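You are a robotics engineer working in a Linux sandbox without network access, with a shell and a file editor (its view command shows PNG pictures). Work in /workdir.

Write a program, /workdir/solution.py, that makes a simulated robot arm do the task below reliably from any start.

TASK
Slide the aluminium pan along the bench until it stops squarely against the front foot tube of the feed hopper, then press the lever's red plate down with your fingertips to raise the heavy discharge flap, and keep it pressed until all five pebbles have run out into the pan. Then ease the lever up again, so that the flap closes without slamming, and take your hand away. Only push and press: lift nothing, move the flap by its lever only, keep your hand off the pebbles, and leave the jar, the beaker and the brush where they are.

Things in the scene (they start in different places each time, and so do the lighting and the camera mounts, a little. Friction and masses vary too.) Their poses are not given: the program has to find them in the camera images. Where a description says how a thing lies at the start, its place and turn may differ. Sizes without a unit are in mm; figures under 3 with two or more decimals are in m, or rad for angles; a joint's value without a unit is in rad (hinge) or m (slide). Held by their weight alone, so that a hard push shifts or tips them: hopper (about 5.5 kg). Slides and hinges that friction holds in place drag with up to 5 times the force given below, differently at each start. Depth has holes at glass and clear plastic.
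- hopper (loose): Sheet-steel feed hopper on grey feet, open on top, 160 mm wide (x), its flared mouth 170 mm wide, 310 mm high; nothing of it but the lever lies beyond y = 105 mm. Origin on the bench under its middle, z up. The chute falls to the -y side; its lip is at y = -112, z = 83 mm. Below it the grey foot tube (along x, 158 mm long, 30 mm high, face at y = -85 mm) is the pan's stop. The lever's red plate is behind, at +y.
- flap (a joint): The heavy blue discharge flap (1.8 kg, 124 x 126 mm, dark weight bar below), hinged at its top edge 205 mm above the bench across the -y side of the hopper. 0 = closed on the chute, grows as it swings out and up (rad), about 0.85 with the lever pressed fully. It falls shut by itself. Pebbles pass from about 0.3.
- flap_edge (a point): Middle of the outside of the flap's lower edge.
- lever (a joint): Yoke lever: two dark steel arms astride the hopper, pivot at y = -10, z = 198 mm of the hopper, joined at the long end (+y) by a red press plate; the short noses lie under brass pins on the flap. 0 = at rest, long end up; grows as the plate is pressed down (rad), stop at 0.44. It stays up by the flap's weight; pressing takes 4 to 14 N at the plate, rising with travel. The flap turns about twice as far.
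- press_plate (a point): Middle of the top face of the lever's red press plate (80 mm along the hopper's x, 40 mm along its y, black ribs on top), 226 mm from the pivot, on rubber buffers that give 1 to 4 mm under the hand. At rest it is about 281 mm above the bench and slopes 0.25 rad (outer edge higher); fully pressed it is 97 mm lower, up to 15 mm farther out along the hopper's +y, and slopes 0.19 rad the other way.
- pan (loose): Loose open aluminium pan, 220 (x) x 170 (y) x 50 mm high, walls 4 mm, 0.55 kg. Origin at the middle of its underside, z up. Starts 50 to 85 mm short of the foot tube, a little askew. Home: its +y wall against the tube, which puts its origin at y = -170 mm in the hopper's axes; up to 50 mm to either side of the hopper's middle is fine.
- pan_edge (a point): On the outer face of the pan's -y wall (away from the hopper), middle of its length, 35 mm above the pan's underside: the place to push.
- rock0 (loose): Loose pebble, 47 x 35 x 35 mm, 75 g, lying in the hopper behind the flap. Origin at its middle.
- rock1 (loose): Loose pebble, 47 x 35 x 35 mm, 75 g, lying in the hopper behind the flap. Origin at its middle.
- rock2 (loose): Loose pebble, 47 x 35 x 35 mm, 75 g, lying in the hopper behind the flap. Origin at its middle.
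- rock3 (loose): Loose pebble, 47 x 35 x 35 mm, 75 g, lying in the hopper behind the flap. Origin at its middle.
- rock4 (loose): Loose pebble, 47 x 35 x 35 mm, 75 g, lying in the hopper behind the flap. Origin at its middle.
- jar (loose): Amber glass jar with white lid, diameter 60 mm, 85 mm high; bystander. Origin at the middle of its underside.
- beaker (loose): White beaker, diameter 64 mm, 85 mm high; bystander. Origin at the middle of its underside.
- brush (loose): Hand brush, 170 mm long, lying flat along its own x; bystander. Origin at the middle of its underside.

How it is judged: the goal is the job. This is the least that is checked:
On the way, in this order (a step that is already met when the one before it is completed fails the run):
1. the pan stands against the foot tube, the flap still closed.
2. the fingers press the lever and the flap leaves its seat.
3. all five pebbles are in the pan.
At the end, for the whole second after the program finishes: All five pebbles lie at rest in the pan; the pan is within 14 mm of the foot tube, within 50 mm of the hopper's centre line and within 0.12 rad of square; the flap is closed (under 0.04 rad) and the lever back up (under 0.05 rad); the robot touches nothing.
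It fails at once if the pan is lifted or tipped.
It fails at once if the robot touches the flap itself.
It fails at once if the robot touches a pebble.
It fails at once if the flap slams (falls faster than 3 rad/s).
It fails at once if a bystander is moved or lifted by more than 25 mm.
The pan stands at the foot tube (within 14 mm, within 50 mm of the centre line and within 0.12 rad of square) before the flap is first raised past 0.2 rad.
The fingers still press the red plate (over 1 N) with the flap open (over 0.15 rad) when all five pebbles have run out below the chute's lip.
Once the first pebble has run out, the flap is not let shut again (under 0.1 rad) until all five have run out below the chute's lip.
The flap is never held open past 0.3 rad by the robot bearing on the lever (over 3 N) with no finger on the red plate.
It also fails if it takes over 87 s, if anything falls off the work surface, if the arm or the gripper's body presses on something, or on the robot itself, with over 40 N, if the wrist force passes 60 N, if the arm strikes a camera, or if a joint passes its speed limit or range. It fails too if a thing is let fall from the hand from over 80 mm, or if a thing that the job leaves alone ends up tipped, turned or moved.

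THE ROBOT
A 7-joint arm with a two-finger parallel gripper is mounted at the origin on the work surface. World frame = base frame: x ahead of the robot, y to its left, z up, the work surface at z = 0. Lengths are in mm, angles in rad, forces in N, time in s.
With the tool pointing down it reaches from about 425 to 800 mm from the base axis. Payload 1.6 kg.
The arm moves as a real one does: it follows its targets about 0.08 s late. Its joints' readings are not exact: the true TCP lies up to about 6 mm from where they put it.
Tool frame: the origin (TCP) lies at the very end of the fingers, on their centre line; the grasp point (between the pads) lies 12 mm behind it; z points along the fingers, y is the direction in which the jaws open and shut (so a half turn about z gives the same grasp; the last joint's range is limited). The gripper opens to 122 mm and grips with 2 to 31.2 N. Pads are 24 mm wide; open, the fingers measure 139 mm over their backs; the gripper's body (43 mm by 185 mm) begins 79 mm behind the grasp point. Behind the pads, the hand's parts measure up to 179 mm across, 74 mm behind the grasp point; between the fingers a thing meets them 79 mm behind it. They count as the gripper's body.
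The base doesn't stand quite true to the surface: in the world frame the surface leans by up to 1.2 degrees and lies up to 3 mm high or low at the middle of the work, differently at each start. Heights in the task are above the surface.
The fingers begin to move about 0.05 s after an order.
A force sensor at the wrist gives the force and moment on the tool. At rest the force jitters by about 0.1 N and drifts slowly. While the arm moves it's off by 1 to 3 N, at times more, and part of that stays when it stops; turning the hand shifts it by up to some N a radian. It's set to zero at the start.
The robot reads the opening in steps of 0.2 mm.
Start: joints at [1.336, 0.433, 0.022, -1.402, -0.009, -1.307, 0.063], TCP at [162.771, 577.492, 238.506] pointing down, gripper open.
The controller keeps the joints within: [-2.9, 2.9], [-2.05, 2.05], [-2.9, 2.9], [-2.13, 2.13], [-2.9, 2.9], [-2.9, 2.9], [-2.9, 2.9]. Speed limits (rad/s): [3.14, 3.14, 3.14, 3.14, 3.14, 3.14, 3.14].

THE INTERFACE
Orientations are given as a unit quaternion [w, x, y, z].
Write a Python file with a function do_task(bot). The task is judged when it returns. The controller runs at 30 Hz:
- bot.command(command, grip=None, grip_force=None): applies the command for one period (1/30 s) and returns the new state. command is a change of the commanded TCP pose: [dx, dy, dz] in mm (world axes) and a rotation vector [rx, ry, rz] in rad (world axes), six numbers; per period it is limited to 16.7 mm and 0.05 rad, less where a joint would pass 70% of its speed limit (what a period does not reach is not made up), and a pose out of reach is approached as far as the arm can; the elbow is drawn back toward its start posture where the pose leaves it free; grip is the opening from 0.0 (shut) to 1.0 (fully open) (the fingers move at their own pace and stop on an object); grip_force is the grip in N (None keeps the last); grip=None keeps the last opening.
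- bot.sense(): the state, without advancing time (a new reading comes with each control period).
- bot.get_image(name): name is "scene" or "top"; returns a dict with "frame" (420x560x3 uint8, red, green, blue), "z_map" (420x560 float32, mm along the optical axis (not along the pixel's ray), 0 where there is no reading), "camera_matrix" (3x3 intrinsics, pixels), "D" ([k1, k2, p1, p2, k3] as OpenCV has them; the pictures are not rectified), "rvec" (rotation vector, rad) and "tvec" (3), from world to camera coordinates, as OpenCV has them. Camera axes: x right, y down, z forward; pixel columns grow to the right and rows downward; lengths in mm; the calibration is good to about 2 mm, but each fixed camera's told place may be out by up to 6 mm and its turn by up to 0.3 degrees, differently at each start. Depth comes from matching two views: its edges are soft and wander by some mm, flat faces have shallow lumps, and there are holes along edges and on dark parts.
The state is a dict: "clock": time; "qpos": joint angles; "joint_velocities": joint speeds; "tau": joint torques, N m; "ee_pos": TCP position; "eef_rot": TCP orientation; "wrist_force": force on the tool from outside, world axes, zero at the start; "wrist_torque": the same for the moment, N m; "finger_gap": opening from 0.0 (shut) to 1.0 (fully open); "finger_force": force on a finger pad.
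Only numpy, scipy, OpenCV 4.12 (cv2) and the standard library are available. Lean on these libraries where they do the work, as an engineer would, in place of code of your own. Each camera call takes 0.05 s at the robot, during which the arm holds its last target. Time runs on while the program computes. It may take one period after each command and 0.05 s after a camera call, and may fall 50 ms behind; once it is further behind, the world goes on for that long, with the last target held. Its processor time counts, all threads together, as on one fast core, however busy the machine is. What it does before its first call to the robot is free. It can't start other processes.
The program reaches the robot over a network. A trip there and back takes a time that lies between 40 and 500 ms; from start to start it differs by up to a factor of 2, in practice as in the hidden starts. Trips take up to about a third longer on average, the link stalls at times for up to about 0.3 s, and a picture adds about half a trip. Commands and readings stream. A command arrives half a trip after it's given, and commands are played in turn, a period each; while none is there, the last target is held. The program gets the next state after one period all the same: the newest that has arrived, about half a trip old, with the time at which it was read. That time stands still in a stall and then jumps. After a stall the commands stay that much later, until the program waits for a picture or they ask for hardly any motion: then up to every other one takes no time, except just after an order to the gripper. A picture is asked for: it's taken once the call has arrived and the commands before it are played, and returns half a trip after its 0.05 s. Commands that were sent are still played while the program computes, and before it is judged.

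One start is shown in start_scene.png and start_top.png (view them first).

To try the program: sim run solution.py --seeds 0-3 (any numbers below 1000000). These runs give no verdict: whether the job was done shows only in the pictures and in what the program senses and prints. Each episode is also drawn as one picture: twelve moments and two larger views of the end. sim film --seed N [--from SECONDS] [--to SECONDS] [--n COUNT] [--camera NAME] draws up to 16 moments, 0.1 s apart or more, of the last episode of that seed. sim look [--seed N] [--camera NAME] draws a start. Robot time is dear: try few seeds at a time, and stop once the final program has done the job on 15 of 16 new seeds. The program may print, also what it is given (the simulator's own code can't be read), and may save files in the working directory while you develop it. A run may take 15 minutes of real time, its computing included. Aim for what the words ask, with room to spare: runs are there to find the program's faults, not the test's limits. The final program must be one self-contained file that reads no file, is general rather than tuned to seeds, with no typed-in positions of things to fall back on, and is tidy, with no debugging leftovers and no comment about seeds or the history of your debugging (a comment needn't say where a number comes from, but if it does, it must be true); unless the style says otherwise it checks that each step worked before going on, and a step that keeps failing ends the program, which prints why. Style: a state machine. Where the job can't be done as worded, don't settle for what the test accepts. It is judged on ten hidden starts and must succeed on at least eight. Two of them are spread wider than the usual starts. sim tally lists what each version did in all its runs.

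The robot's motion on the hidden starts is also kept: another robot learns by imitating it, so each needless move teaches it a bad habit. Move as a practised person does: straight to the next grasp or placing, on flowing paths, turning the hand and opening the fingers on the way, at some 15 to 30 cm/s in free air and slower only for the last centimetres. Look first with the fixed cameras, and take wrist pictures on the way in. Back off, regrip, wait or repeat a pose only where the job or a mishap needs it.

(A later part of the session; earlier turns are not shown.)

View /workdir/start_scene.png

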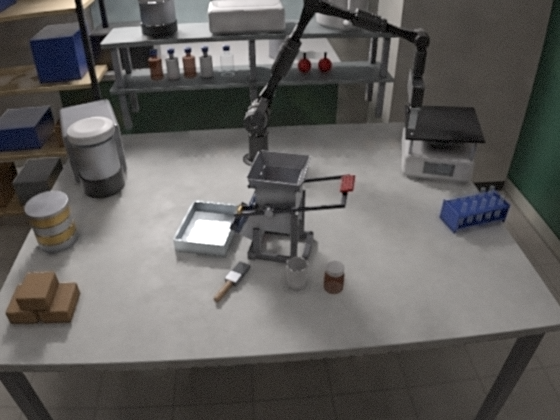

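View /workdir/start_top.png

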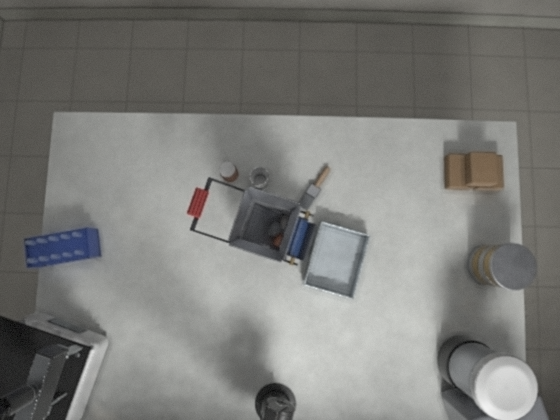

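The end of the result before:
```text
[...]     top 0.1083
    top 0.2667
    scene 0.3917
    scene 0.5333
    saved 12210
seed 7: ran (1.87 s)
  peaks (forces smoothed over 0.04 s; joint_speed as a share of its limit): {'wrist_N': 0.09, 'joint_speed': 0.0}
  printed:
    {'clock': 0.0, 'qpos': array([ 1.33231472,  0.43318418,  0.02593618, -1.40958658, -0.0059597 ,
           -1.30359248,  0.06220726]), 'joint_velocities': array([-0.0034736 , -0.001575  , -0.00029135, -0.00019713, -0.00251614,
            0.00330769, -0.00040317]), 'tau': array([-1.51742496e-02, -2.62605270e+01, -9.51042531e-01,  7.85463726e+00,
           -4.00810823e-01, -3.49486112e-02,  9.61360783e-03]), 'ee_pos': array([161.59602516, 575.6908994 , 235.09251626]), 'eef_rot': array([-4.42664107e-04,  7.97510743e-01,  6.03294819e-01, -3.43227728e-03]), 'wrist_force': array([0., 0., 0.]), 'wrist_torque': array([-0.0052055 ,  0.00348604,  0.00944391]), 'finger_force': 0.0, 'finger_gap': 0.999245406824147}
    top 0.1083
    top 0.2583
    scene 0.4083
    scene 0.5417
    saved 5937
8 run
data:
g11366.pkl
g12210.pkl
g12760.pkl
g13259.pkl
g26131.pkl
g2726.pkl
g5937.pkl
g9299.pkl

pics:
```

```bash
cd /workdir; i=0; for k in 2726 26131 13259 11366 12760 9299 12210 5937; do mv data/g$k.pkl data/s$i.pkl; i=$((i+1)); done
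cat > v.py <<'E'
import pickle,numpy as np,cv2
np.set_printoptions(precision=3,suppress=True)
T=[];S=[]
for i in range(8):
    d=pickle.load(open(f'data/s{i}.pkl','rb'))
    for n in('top','scene'):
        c=d[n][0]; R=cv2.Rodrigues(np.array(c['rvec']))[0]
        if i<2: print(n,c['camera_matrix'].ravel(),c['D'],-R.T@np.ravel(c['tvec']))
    T.append(d['top'][0]['frame']);S.append(d['scene'][0]['frame'])
cv2.imwrite('a.png',np.vstack([np.hstack(T[:4]),np.hstack(T[4:])])[...,::-1])
cv2.imwrite('b.png',np.vstack([np.hstack(S[:4]),np.hstack(S[4:])])[...,::-1])
E
python3 v.py; sim look --seed 0; ls . pics
```

View /workdir/a.png

View /workdir/b.png

```text
top [378.425   0.    275.275   0.    378.425 209.573   0.      0.      1.   ] [-0.037  0.     0.     0.     0.   ] [ 494.792  -12.856 1312.858]
scene [468.708   0.    275.295   0.    468.708 212.25    0.      0.      1.   ] [-0.157  0.     0.     0.     0.   ] [1727.34   -62.334 1021.682]
top [378.425   0.    275.275   0.    378.425 209.573   0.      0.      1.   ] [-0.037  0.     0.     0.     0.   ] [ 498.907   13.793 1333.373]
scene [468.708   0.    275.295   0.    468.708 212.25    0.      0.      1.   ] [-0.157  0.     0.     0.     0.   ] [1745.868  -71.303  963.142]
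picture: /workdir/pics/look_1.png
.:
a.png
b.png
data
grab.py
pics
start_scene.png
start_top.png
v.py

pics:
look_1.png
```

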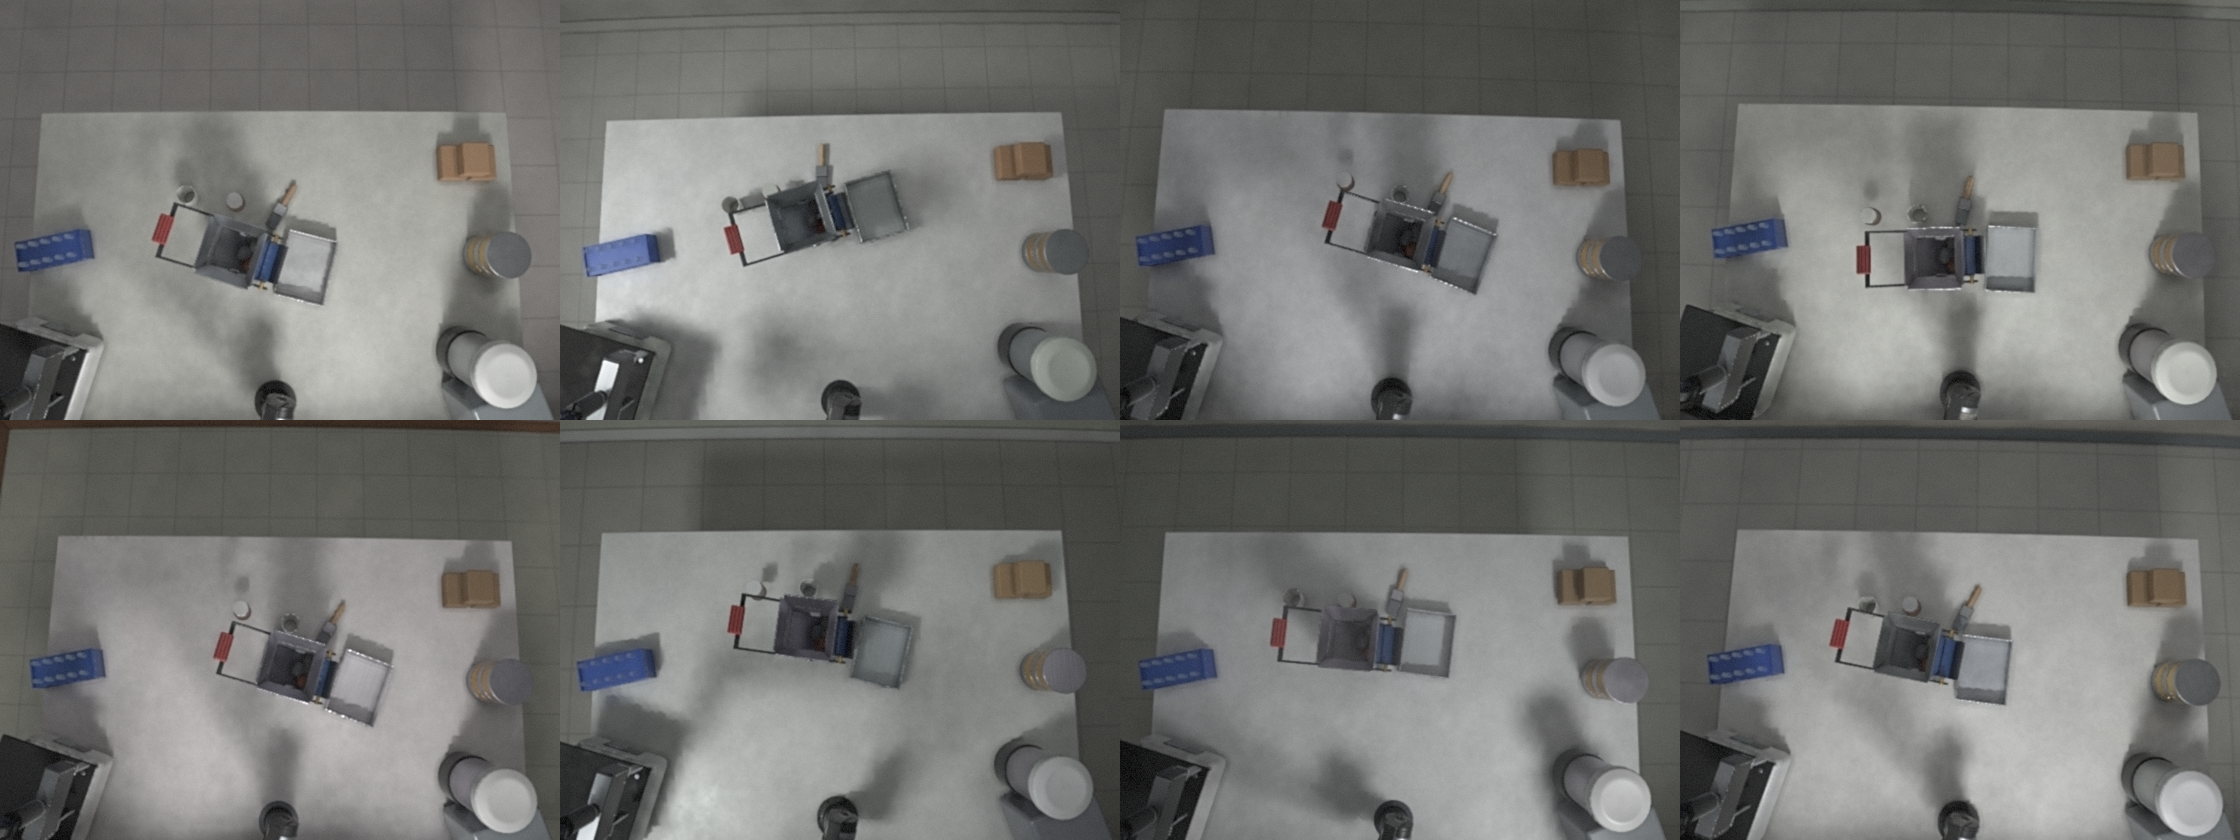

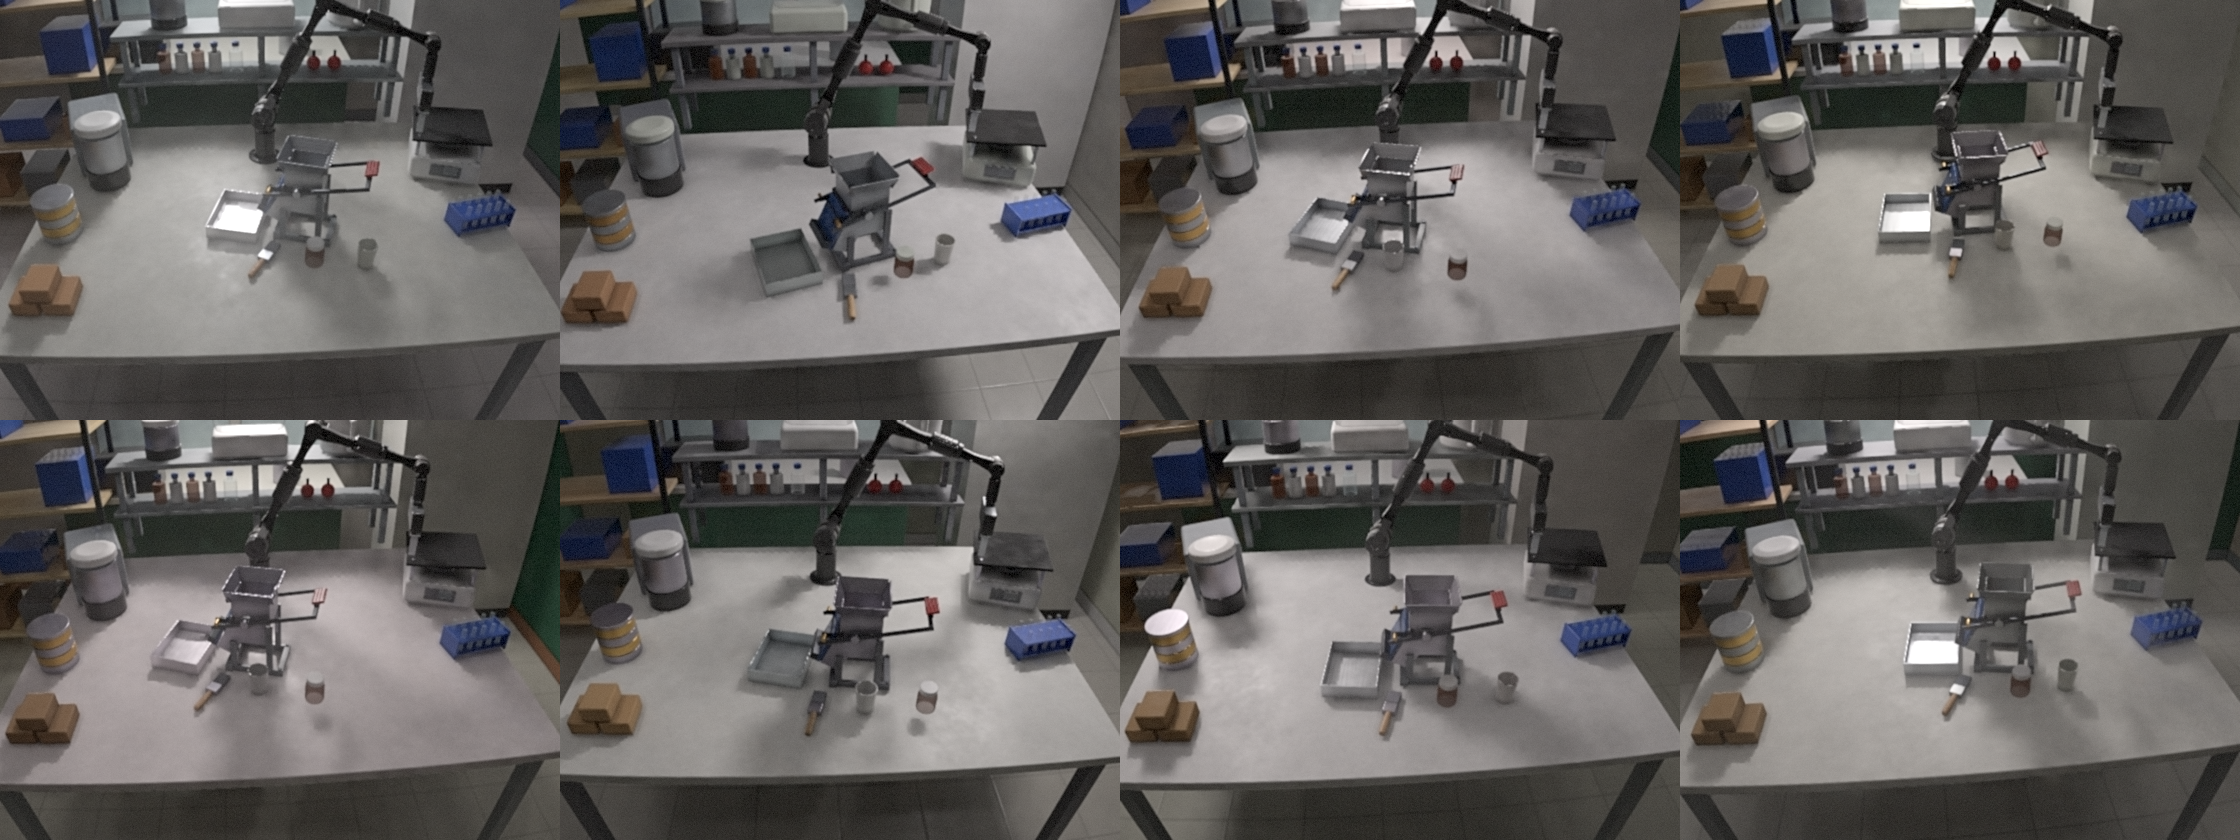

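```bash
cd /workdir; cat > v.py <<'E'
import pickle,numpy as np,cv2
def cloud(c):
    z=c['z_map'];h,w=z.shape
    uv=np.stack(np.meshgrid(np.arange(w),np.arange(h)),-1).reshape(-1,1,2).astype(np.float32)
    n=cv2.undistortPoints(uv,np.array(c['camera_matrix']),np.array(c['D'])).reshape(h,w,2)
    P=np.dstack([n*z[...,None],z]);R=cv2.Rodrigues(np.array(c['rvec']))[0]
    W=(P-np.ravel(c['tvec']))@R; W[z<=0]=np.nan; return W
if __name__=='__main__':
  rows=[]
  for i in (0,1,5):
    d=pickle.load(open(f'data/s{i}.pkl','rb'));r=[]
    for n,sl in(('top',np.s_[135:315,140:370]),('scene',np.s_[125:305,170:400])):
        c=d[n][0];W=cloud(c)
        h=W[...,2]; m=cv2.applyColorMap((np.sqrt(np.clip(np.nan_to_num(h)+15,0,340)/340)*255).astype(np.uint8),cv2.COLORMAP_TURBO);m[np.isnan(h)]=0
        r+=[cv2.resize(c['frame'][sl][...,::-1],None,fx=2.4,fy=2.4,interpolation=cv2.INTER_CUBIC),cv2.resize(m[sl],None,fx=2.4,fy=2.4,interpolation=0)]
    rows.append(np.hstack(r))
  cv2.imwrite('a.png',np.vstack(rows))
E
python3 v.py
```

View /workdir/a.png

View /workdir/pics/look_1.png

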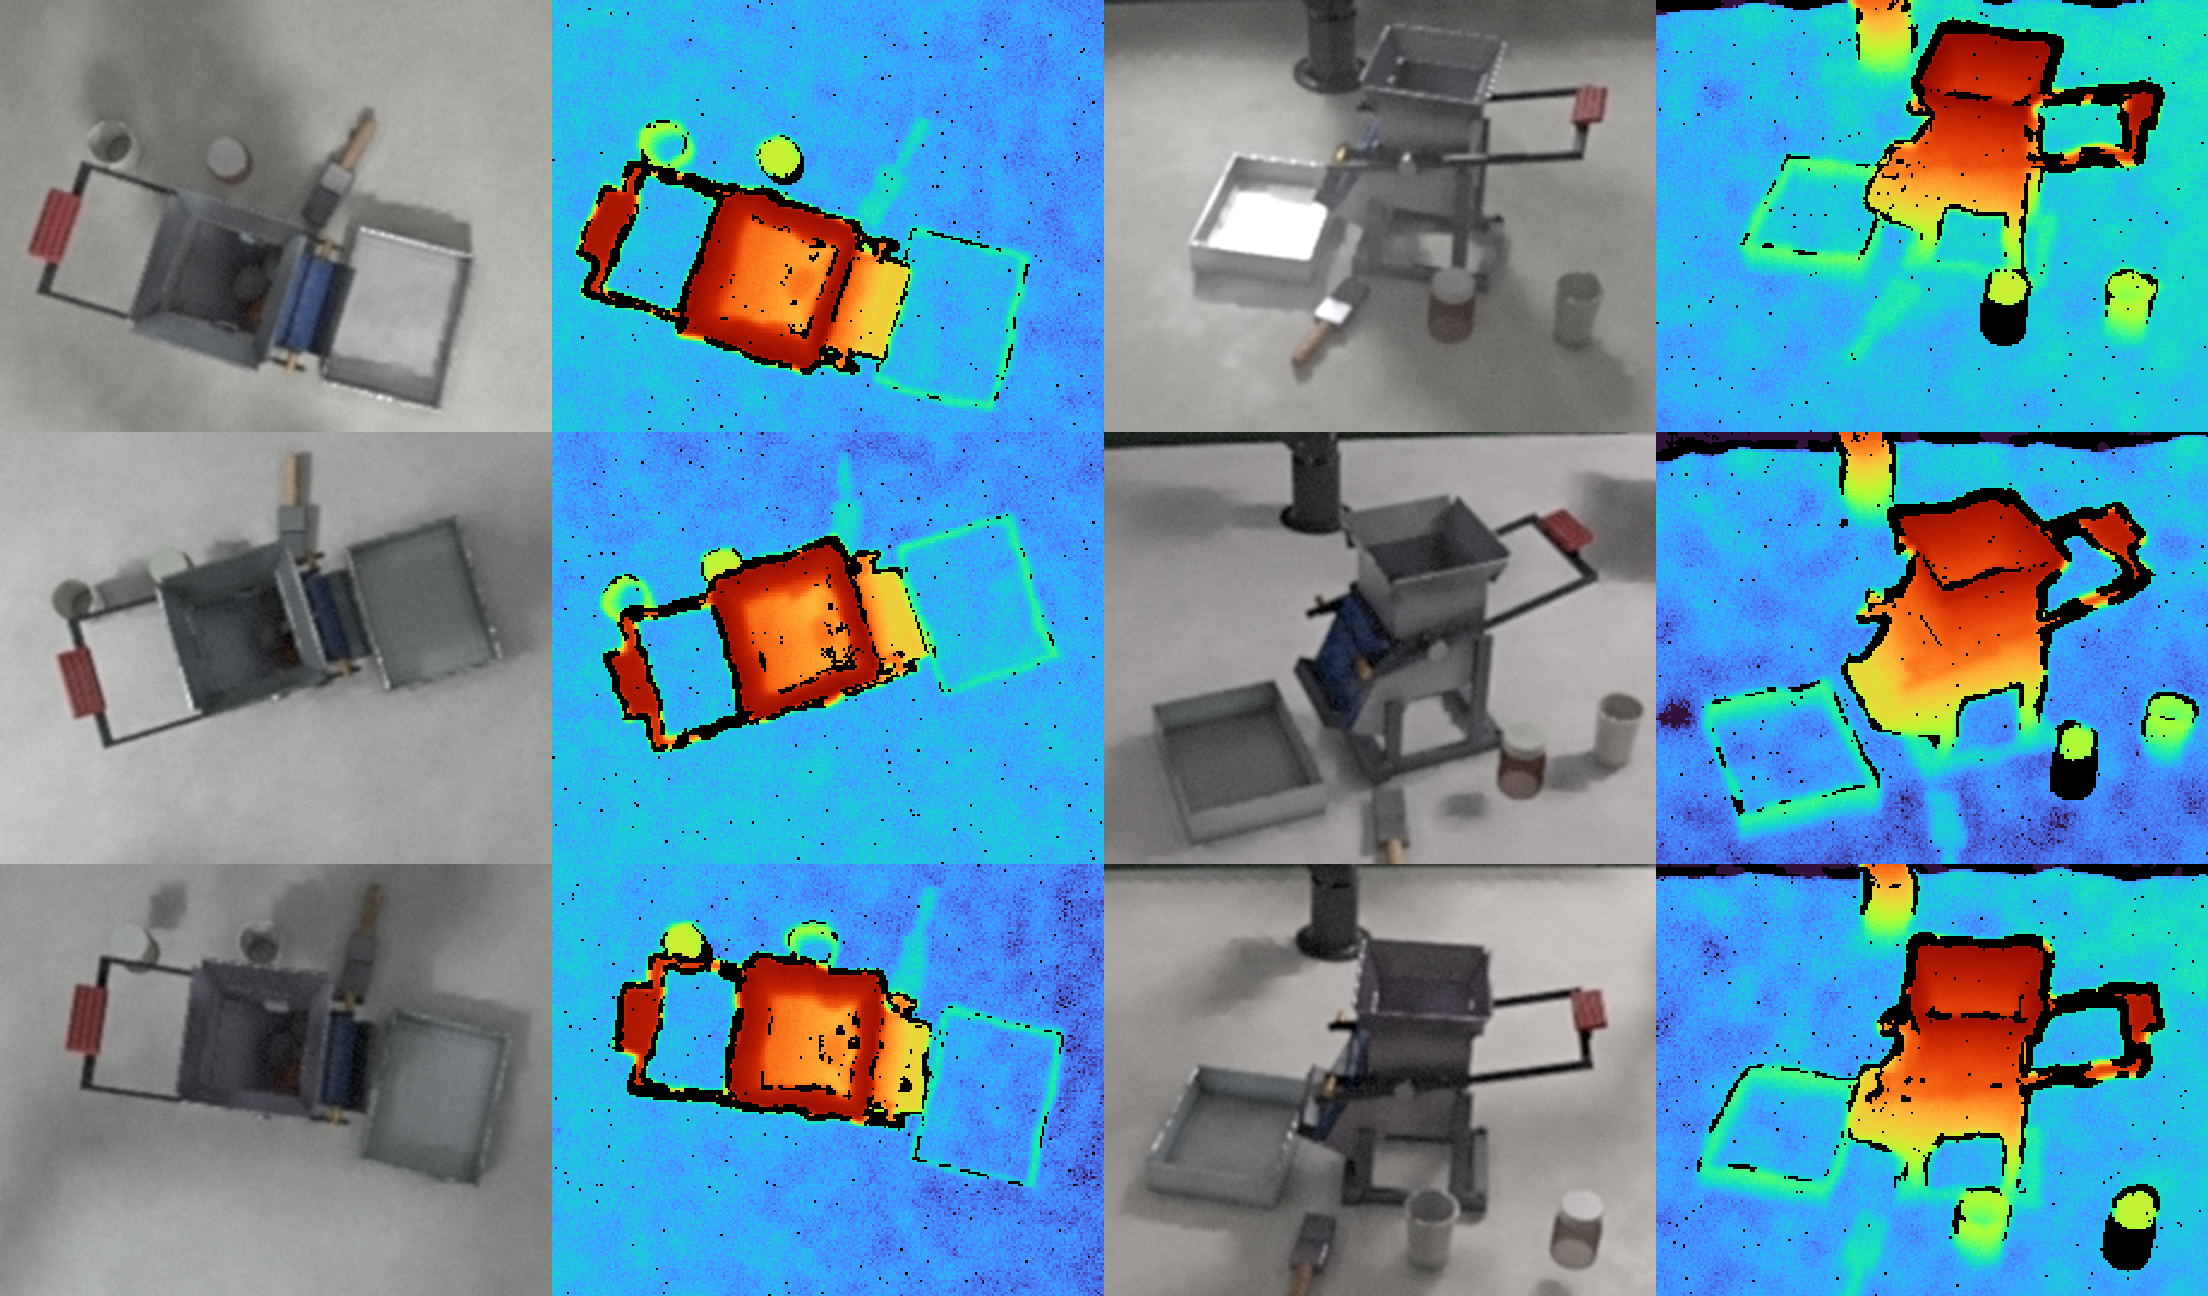

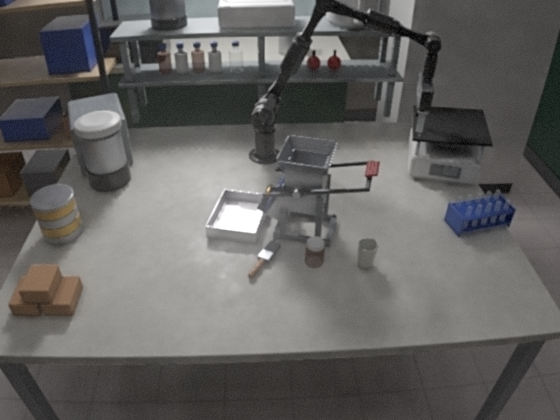

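```bash
cd /workdir; cat > per.py <<'E'
import cv2
import numpy as np
from scipy import ndimage, optimize
from scipy.interpolate import BSpline
from scipy.spatial.transform import Rotation

UP = np.array([0.0, 0.0, 1.0])

# Hopper, in its own axes (mm, rad).
HOPPER_HEIGHT = 310.0
PIVOT_Y, PIVOT_Z = -10.0, 198.0
LEVER_RADIUS = 226.0
LEVER_STOP = 0.44
PLATE_Z = 281.0
PLATE_SLOPE = 0.25
PLATE_ELEVATION = np.arcsin((PLATE_Z - PIVOT_Z) / LEVER_RADIUS)
PLATE_Y = PIVOT_Y + LEVER_RADIUS * np.cos(PLATE_ELEVATION)

# Pan.
PAN_HALF = np.array([110.0, 85.0])
PAN_HEIGHT = 50.0
PAN_WALL = 4.0
PAN_HOME_Y = -170.0


class StepFailed(Exception):
    """A step did not achieve what it was meant to."""


class Frame:
    """Axes standing on the bench: z along its normal, turned by yaw."""

    def __init__(self, origin, normal, yaw=0.0):
        y = np.cross(normal, [np.cos(yaw), np.sin(yaw), 0.0])
        y /= np.linalg.norm(y)
        self.origin, self.yaw = np.asarray(origin, float), yaw
        self.axes = np.column_stack([np.cross(y, normal), y, normal])

    def to_world(self, points):
        return np.asarray(points, float) @ self.axes.T + self.origin

    def to_local(self, points):
        return (points - self.origin) @ self.axes

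    def child(self, x, y, yaw):
        return Frame(self.to_world([x, y, 0.0]), self.axes[:, 2], self.yaw + yaw)


class View:
    """One picture, with a world point for each pixel (NaN where there is no depth)."""

    _rays = {}

    def __init__(self, image):
        self.rgb = image["frame"]
        depth = np.where(image["z_map"] > 0, image["z_map"], np.nan)
        self.K, self.D = np.array(image["camera_matrix"], float), np.array(image["D"], float)
        self.rvec, self.tvec = np.ravel(image["rvec"]).astype(float), np.ravel(image["tvec"]).astype(float)
        key = self.K.tobytes()
        if key not in self._rays:
            rows, cols = np.indices(depth.shape, dtype=np.float32)
            xy = cv2.undistortPoints(np.dstack([cols, rows]).reshape(-1, 1, 2), self.K, self.D)
            self._rays[key] = np.dstack([xy.reshape(*depth.shape, 2), np.ones(depth.shape)])
        turn = cv2.Rodrigues(self.rvec)[0]
        self.eye = -turn.T @ self.tvec
        self.rays = self._rays[key] @ turn
        self.points = self.eye + self.rays * depth[..., None]

    def at_height(self, frame, height, mask):
        """Where the masked pixels' rays cross a level, as (x, y) of the frame."""
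        eye, rays = frame.to_local(self.eye), self.rays[mask] @ frame.axes
        return eye[:2] + rays[..., :2] * (height - eye[2]) / rays[..., 2:]

    def sample(self, layer, points):
        """The values of an image layer where world points are seen."""
        uv = cv2.projectPoints(points.reshape(-1, 3), self.rvec, self.tvec, self.K, self.D)[0][:, 0]
        return ndimage.map_coordinates(layer, uv.T[::-1], order=1, mode="nearest").reshape(points.shape[:-1])


def largest_blob(mask):
    labels, count = ndimage.label(mask)
    return labels == 1 + np.argmax(np.bincount(labels.ravel())[1:]) if count else mask


def find_bench(view):
    p = view.points[::4, ::4].reshape(-1, 3)
    p = p[(p[:, 0] > 200) & (p[:, 0] < 900) & (abs(p[:, 1]) < 550) & (abs(p[:, 2]) < 30)]
    if len(p) < 500:
        raise StepFailed("the bench is not in view")
    design = np.column_stack([p[:, :2], np.ones(len(p))])
    keep = np.ones(len(p), bool)
    for band in (12.0, 6.0, 4.0, 4.0):
        plane = np.linalg.lstsq(design[keep], p[keep, 2], rcond=None)[0]
        keep = abs(design @ plane - p[:, 2]) < band
    normal = np.array([-plane[0], -plane[1], 1.0])
    return Frame([0.0, 0.0, plane[2]], normal / np.linalg.norm(normal))


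def red_pixels(view):
    r, g, b = np.moveaxis(view.rgb.astype(np.float32), -1, 0)
    return (r > 1.45 * g) & (r > 1.45 * b) & (r > 40)


def find_hopper(view, bench):
    """The hopper's frame, from its red plate and its mouth."""
    height = bench.to_local(view.points)[..., 2]
    level = ndimage.binary_dilation(abs(height - PLATE_Z) < 20, iterations=4)
    plate = largest_blob(ndimage.binary_closing(red_pixels(view) & level, iterations=2))
    if plate.sum() < 200:
        raise StepFailed("the red plate is not seen at its rest height")
    plate_xy = view.at_height(bench, PLATE_Z, plate).mean(0)

    high = (height > 235) & (height < 330)
    high[high] = np.linalg.norm(view.at_height(bench, HOPPER_HEIGHT, high) - plate_xy, axis=1) < 320
    mouth = largest_blob(ndimage.binary_opening(high, iterations=2))
    if mouth.sum() < 800:
        raise StepFailed("the hopper's mouth is not seen")
    rect = cv2.minAreaRect(view.at_height(bench, HOPPER_HEIGHT, mouth).astype(np.float32))
    back = plate_xy - rect[0]
    print(np.linalg.norm(back), rect[1:], plate.sum(), mouth.sum(), np.nanmedian(height[plate]))
    back /= np.linalg.norm(back)
    return bench.child(*(plate_xy - PLATE_Y * back), np.arctan2(-back[0], back[1]))
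E
cat > t.py <<'E'
from per import *
import pickle
def ortho(v,f,z,s=1.0):
    Y,X=np.meshgrid(np.arange(250,-380,-s),np.arange(170,-170,-s))
    P=f.to_world(np.dstack([X,Y,X*0+z]))
    im=np.dstack([v.sample(v.rgb[...,k],P) for k in (2,1,0)]).copy()
    im[int(170/s),::4]=(0,255,0)
    for y in range(-300,250,100): im[::4,int((250-y)/s)]=(0,255,0)
    for x in (-85,85): im[int((170-x)/s),::4]=(0,255,255)
    return im
if __name__=='__main__':
  o=[]
  for i in range(8):
    d=pickle.load(open(f'data/s{i}.pkl','rb'))
    for k in (1,0):
        v=View(d['top'][k]);b=find_bench(v);h=find_hopper(v,b);print(i,b.axes[:,2].round(4),h.origin.round(1),round(h.yaw,3))
    o.append(ortho(v,h,270))
    p=v.points; m=(abs(p[...,0]-160)<150)&(abs(p[...,1]-620)<150); print(np.histogram(p[m][:,2],np.arange(0,400,25))[0])
  o.append(ortho(v,h,310))
  cv2.imwrite('a.png',np.vstack([np.hstack(o[i:i+3]) for i in (0,3,6)]))
E
python3 t.py
```

View /workdir/a.png

```text
196.40850054208582 ((158.97952270507812, 167.974853515625), 70.91661834716797) 382 1910 277.9126345270723
0 [ 0.0014 -0.013   0.9999] [499.6 116.2   3.7] -0.313
198.3687477941498 ((161.68609619140625, 167.1107940673828), 70.58476257324219) 383 1940 279.6027937518165
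0 [ 0.0016 -0.0123  0.9999] [500.6 115.7   3.4] -0.307
[4572  230  297  466  770  146   91  974 1294  130  100   56   92  212
  430]
196.25868419596387 ((169.07565307617188, 159.10926818847656), 17.254417419433594) 321 1786 275.4486871820279
1 [ 0.0179 -0.0037  0.9998] [586.9 105.1   3.6] 0.284
195.62104334965215 ((167.29470825195312, 157.17742919921875), 17.40374183654785) 321 1674 277.1188191563566
1 [ 0.0171 -0.0035  0.9998] [585.3 104.7   3.5] 0.275
[4693  200  226  386  728  142   85  558 1733  108   89   55   61  135
  297]
195.88529137927628 ((163.42417907714844, 169.5956268310547), 76.19752502441406) 320 1787 279.11620929991295
2 [-0.0065 -0.0136  0.9999] [544.3 -13.8   3.7] -0.263
198.01095659328124 ((158.4928741455078, 165.7333221435547), 74.14183807373047) 319 1739 277.0793424115915
2 [-0.006  -0.0135  0.9999] [544.6 -13.8   3.7] -0.263
[4458  219  273  468  619  130   68  862 1352  115   77   67   79  186
  362]
197.7731433171642 ((168.654296875, 159.20640563964844), 3.1767117977142334) 335 1841 278.4422042798024
3 [-0.0179 -0.0027  0.9998] [ 4.604e+02  7.410e+01 -1.000e-01] 0.047
198.79555826784045 ((167.18862915039062, 161.2015380859375), 3.6052069664001465) 333 1825 277.06648694075415
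3 [-0.0183 -0.002   0.9998] [460.5  73.5  -0. ] 0.048
[ 855  234  309  658  221   70  191 1922  180   67   67   51   74  183
  387]
198.33387053740856 ((161.53387451171875, 166.76336669921875), 73.49527740478516) 340 1637 280.57341603864927
4 [0.0134 0.0048 0.9999] [509.7 -30.5  -7.8] -0.268
199.983160131343 ((159.25827026367188, 167.86349487304688), 72.42131805419922) 337 1605 279.67758006728246
4 [0.0136 0.0045 0.9999] [510.5 -30.5  -7.5] -0.266
[ 428  233  318  692  258   79  129 1827  174   89   76   51   92  250
  373]
198.98075037143474 ((161.39239501953125, 166.5961456298828), 79.64717864990234) 347 1772 277.1173821488297
5 [ 0.0011 -0.0181  0.9998] [ 6.059e+02  8.150e+01 -4.000e-01] -0.134
197.34285810717424 ((164.15948486328125, 165.70623779296875), 81.3928451538086) 351 1831 277.4156115791301
5 [-4.000e-04 -1.780e-02  9.998e-01] [ 6.072e+02  8.120e+01 -3.000e-01] -0.13
[4514  197  264  479  672  127   79 1086 1464  132   91   68   91  215
  418]
197.24087861167146 ((161.6459197998047, 167.17510986328125), 84.13533020019531) 317 1779 278.36539966177145
6 [0.0141 0.0011 0.9999] [590.3 118.7   5.8] -0.067
198.26044776848966 ((161.27073669433594, 165.7342071533203), 85.5285873413086) 317 1797 277.53164137251616
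6 [0.0144 0.0015 0.9999] [590.9 118.8   5.8] -0.061
[4296  226  298  484  734  125   92  691 1416  112   74   62   81  197
  392]
198.95454221222994 ((161.3006134033203, 168.00518798828125), 80.22734832763672) 369 1811 277.0911480699161
7 [-0.013  -0.0156  0.9998] [552.9 144.3   2.5] -0.168
197.89960138644292 ((158.63479614257812, 165.84999084472656), 81.5846939086914) 368 1815 277.4527761117911
7 [-0.0129 -0.0152  0.9998] [554.3 143.9   2.6] -0.161
[3901  207  300  565  526   92   96 1190 1094   88   63   59   70  209
  385]
```

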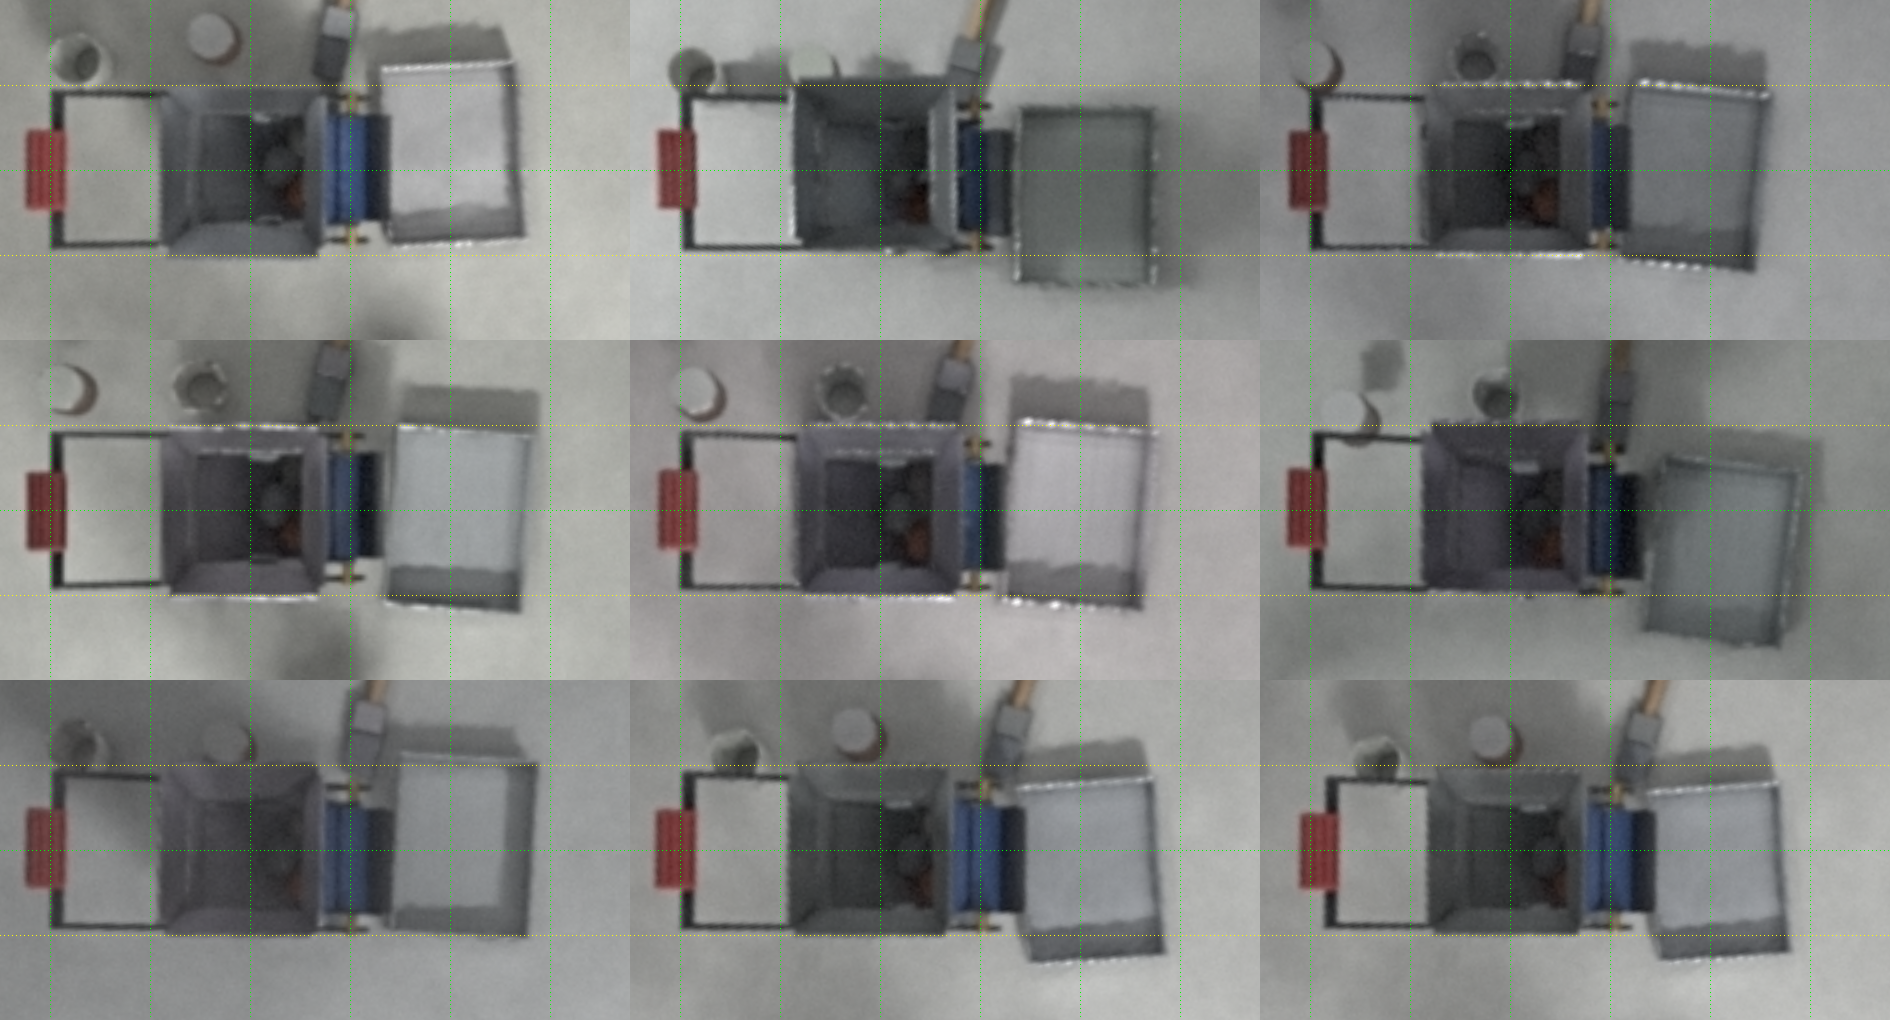

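```bash
cd /workdir; sed -i '/print(np.linalg.norm(back)/d' per.py; cat >> per.py <<'E'


def rim_outline(inset):
    """Points around the pan, inset from its outer faces: shape (4 sides, n, 2)."""
    a, b = PAN_HALF - inset
    t, one = np.linspace(-0.85, 0.85, 20), np.ones(20)
    sides = [(a * t, -b * one), (a * one, b * t), (-a * one, b * t), (a * t, b * one)]
    return np.array(sides).transpose(0, 2, 1)


def find_pan(view, hopper):
    """The pan's (x, y, yaw) in the hopper's axes, by matching its rim to the height map."""
    height = hopper.to_local(view.points)[..., 2]
    hole = np.isnan(height)
    hidden = ndimage.binary_dilation(height > PAN_HEIGHT + 20, iterations=3)
    # The thin rim reads either as a ridge or as a line of holes.
    ridge = np.where(hidden, 0.0, np.where(hole, 1.0, np.clip((height - 6) / 30, 0, 1)))

    cell, corner = 2.0, np.array([-260.0, -440.0])
    cells = np.dstack(np.indices((260, 210))) * cell + corner
    level = np.dstack([cells, np.full(cells.shape[:2], PAN_HEIGHT - 5)])
    plan = view.sample(ridge, hopper.to_world(level)).astype(np.float32)
    plan = cv2.GaussianBlur(plan, (0, 0), 1.5) - cv2.GaussianBlur(plan, (0, 0), 6.0)
    rim = rim_outline(PAN_WALL / 2)

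    def side_scores(poses):
        x, y, yaw = np.atleast_2d(poses).T[:, :, None, None]
        c, s = np.cos(yaw), np.sin(yaw)
        i = (x + c * rim[..., 0] - s * rim[..., 1] - corner[0]) / cell
        j = (y + s * rim[..., 0] + c * rim[..., 1] - corner[1]) / cell
        return ndimage.map_coordinates(plan, [i, j], order=1).mean(-1)

    guesses = np.mgrid[-102:103:6, -300:-155:6, -0.36:0.37:0.06].reshape(3, -1).T
    best = guesses[np.argmax(side_scores(guesses).sum(1))]
    simplex = np.vstack([best, best + np.diag([3.0, 3.0, 0.03])])
    pose = optimize.minimize(lambda p: -side_scores(p).sum(), best, method="Nelder-Mead",
                             options={"initial_simplex": simplex, "xatol": 0.05}).x
    print(side_scores(pose).round(2))
    return pose
E
cat > t2.py <<'E'
from t import *
import time
o=[]
for i in range(8):
    d=pickle.load(open(f'data/s{i}.pkl','rb'))
    for k in (1,0):
        t0=time.process_time();v=View(d['top'][k]);b=find_bench(v);h=find_hopper(v,b);t1=time.process_time();p=find_pan(v,h);print(i,p.round(3),round(t1-t0,2),round(time.process_time()-t1,2))
    vs=View(d['scene'][0]); 
    hs=h.to_local(vs.points); m=largest_blob(ndimage.binary_closing(red_pixels(vs)&ndimage.binary_dilation(np.linalg.norm(hs-[0,200,281],axis=-1)<50,iterations=4),iterations=2))
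    print('  scene plate',vs.at_height(h,281,m).mean(0).round(1),np.nanmedian(hs[m],0).round(1), 'bench dz',find_bench(vs).to_local(h.origin)[2].round(1))
    im=ortho(v,h,50)
    q=h.to_local(h.child(*p).to_world(np.c_[rim_outline(0).reshape(-1,2),np.zeros(80)]))
    for x,y,_ in q: cv2.circle(im,(int(round(250-y)),int(round(170-x))),1,(0,0,255),-1)
    o.append(im)
cv2.imwrite('a.png',np.vstack([np.hstack([x[:,250:] for x in o[i:i+4]]) for i in (0,4)]))
E
python3 t2.py
```

View /workdir/a.png

```text
[[0.36 0.34 0.34 0.03]]
0 [ 1.62080e+01 -2.24155e+02  6.40000e-02] 0.06 0.08
[[0.37 0.35 0.3  0.05]]
0 [ 1.44170e+01 -2.24041e+02  6.00000e-02] 0.02 0.06
  scene plate [ -9.5 201. ] [  1.7 199.5 286. ] bench dz -6.7
[[0.31 0.31 0.23 0.15]]
1 [-7.3260e+00 -2.3794e+02 -1.3000e-02] 0.02 0.05
[[0.32 0.35 0.18 0.11]]
1 [  -3.985 -238.997    0.   ] 0.02 0.05
  scene plate [ 29.7 177. ] [  4.  187.5 265.1] bench dz 8.0
[[0.28 0.35 0.26 0.05]]
2 [ 6.04400e+00 -2.28606e+02 -1.10000e-01] 0.02 0.05
[[0.29 0.34 0.25 0.05]]
2 [ 5.43400e+00 -2.28873e+02 -1.06000e-01] 0.02 0.05
  scene plate [ 51.1 203.5] [ 26.6 201.5 264.2] bench dz 2.5
[[0.39 0.23 0.31 0.19]]
3 [-1.8279e+01 -2.4023e+02 -9.2000e-02] 0.02 0.05
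[[0.38 0.29 0.33 0.16]]
3 [-1.9447e+01 -2.3947e+02 -8.6000e-02] 0.02 0.05
  scene plate [ 68.2 183.4] [nan nan nan] bench dz 10.8
[[0.37 0.34 0.31 0.06]]
4 [ 2.27400e+00 -2.44683e+02 -8.70000e-02] 0.02 0.05
[[0.37 0.36 0.28 0.15]]
4 [ 1.442e+00 -2.449e+02 -9.000e-02] 0.02 0.05
  scene plate [nan nan] [nan nan nan] bench dz -18.1
[[0.38 0.36 0.24 0.25]]
5 [-2.44530e+01 -2.42688e+02 -1.11000e-01] 0.02 0.05
[[0.39 0.37 0.25 0.22]]
5 [-2.54440e+01 -2.41669e+02 -1.16000e-01] 0.02 0.05
  scene plate [ 11.1 197.1] [  4.4 196.9 277.4] bench dz -3.0
[[0.36 0.35 0.25 0.06]]
6 [ 2.25120e+01 -2.30726e+02 -6.70000e-02] 0.02 0.05
[[0.35 0.35 0.21 0.04]]
6 [ 2.07170e+01 -2.31662e+02 -4.80000e-02] 0.02 0.05
  scene plate [ 20.6 199.6] [ 10.3 201.3 271.4] bench dz 4.7
[[0.34 0.32 0.29 0.04]]
7 [-1.04960e+01 -2.24266e+02  7.10000e-02] 0.02 0.05
[[0.33 0.35 0.22 0.05]]
7 [-1.39760e+01 -2.23175e+02  7.70000e-02] 0.02 0.05
  scene plate [-12.6 212.7] [ -4.  210.7 286.8] bench dz -6.7
/workdir/t2.py:10: RuntimeWarning: All-NaN slice encountered
  print('  scene plate',vs.at_height(h,281,m).mean(0).round(1),np.nanmedian(hs[m],0).round(1), 'bench dz',find_bench(vs).to_local(h.origin)[2].round(1))
/workdir/t2.py:10: RuntimeWarning: Mean of empty slice.
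  print('  scene plate',vs.at_height(h,281,m).mean(0).round(1),np.nanmedian(hs[m],0).round(1), 'bench dz',find_bench(vs).to_local(h.origin)[2].round(1))
numpy/_core/_methods.py:136: RuntimeWarning: invalid value encountered in divide
  ret = um.true_divide(
numpy/lib/_nanfunctions_impl.py:1214: RuntimeWarning: Mean of empty slice
  return np.nanmean(a, axis, out=out, keepdims=keepdims)
```

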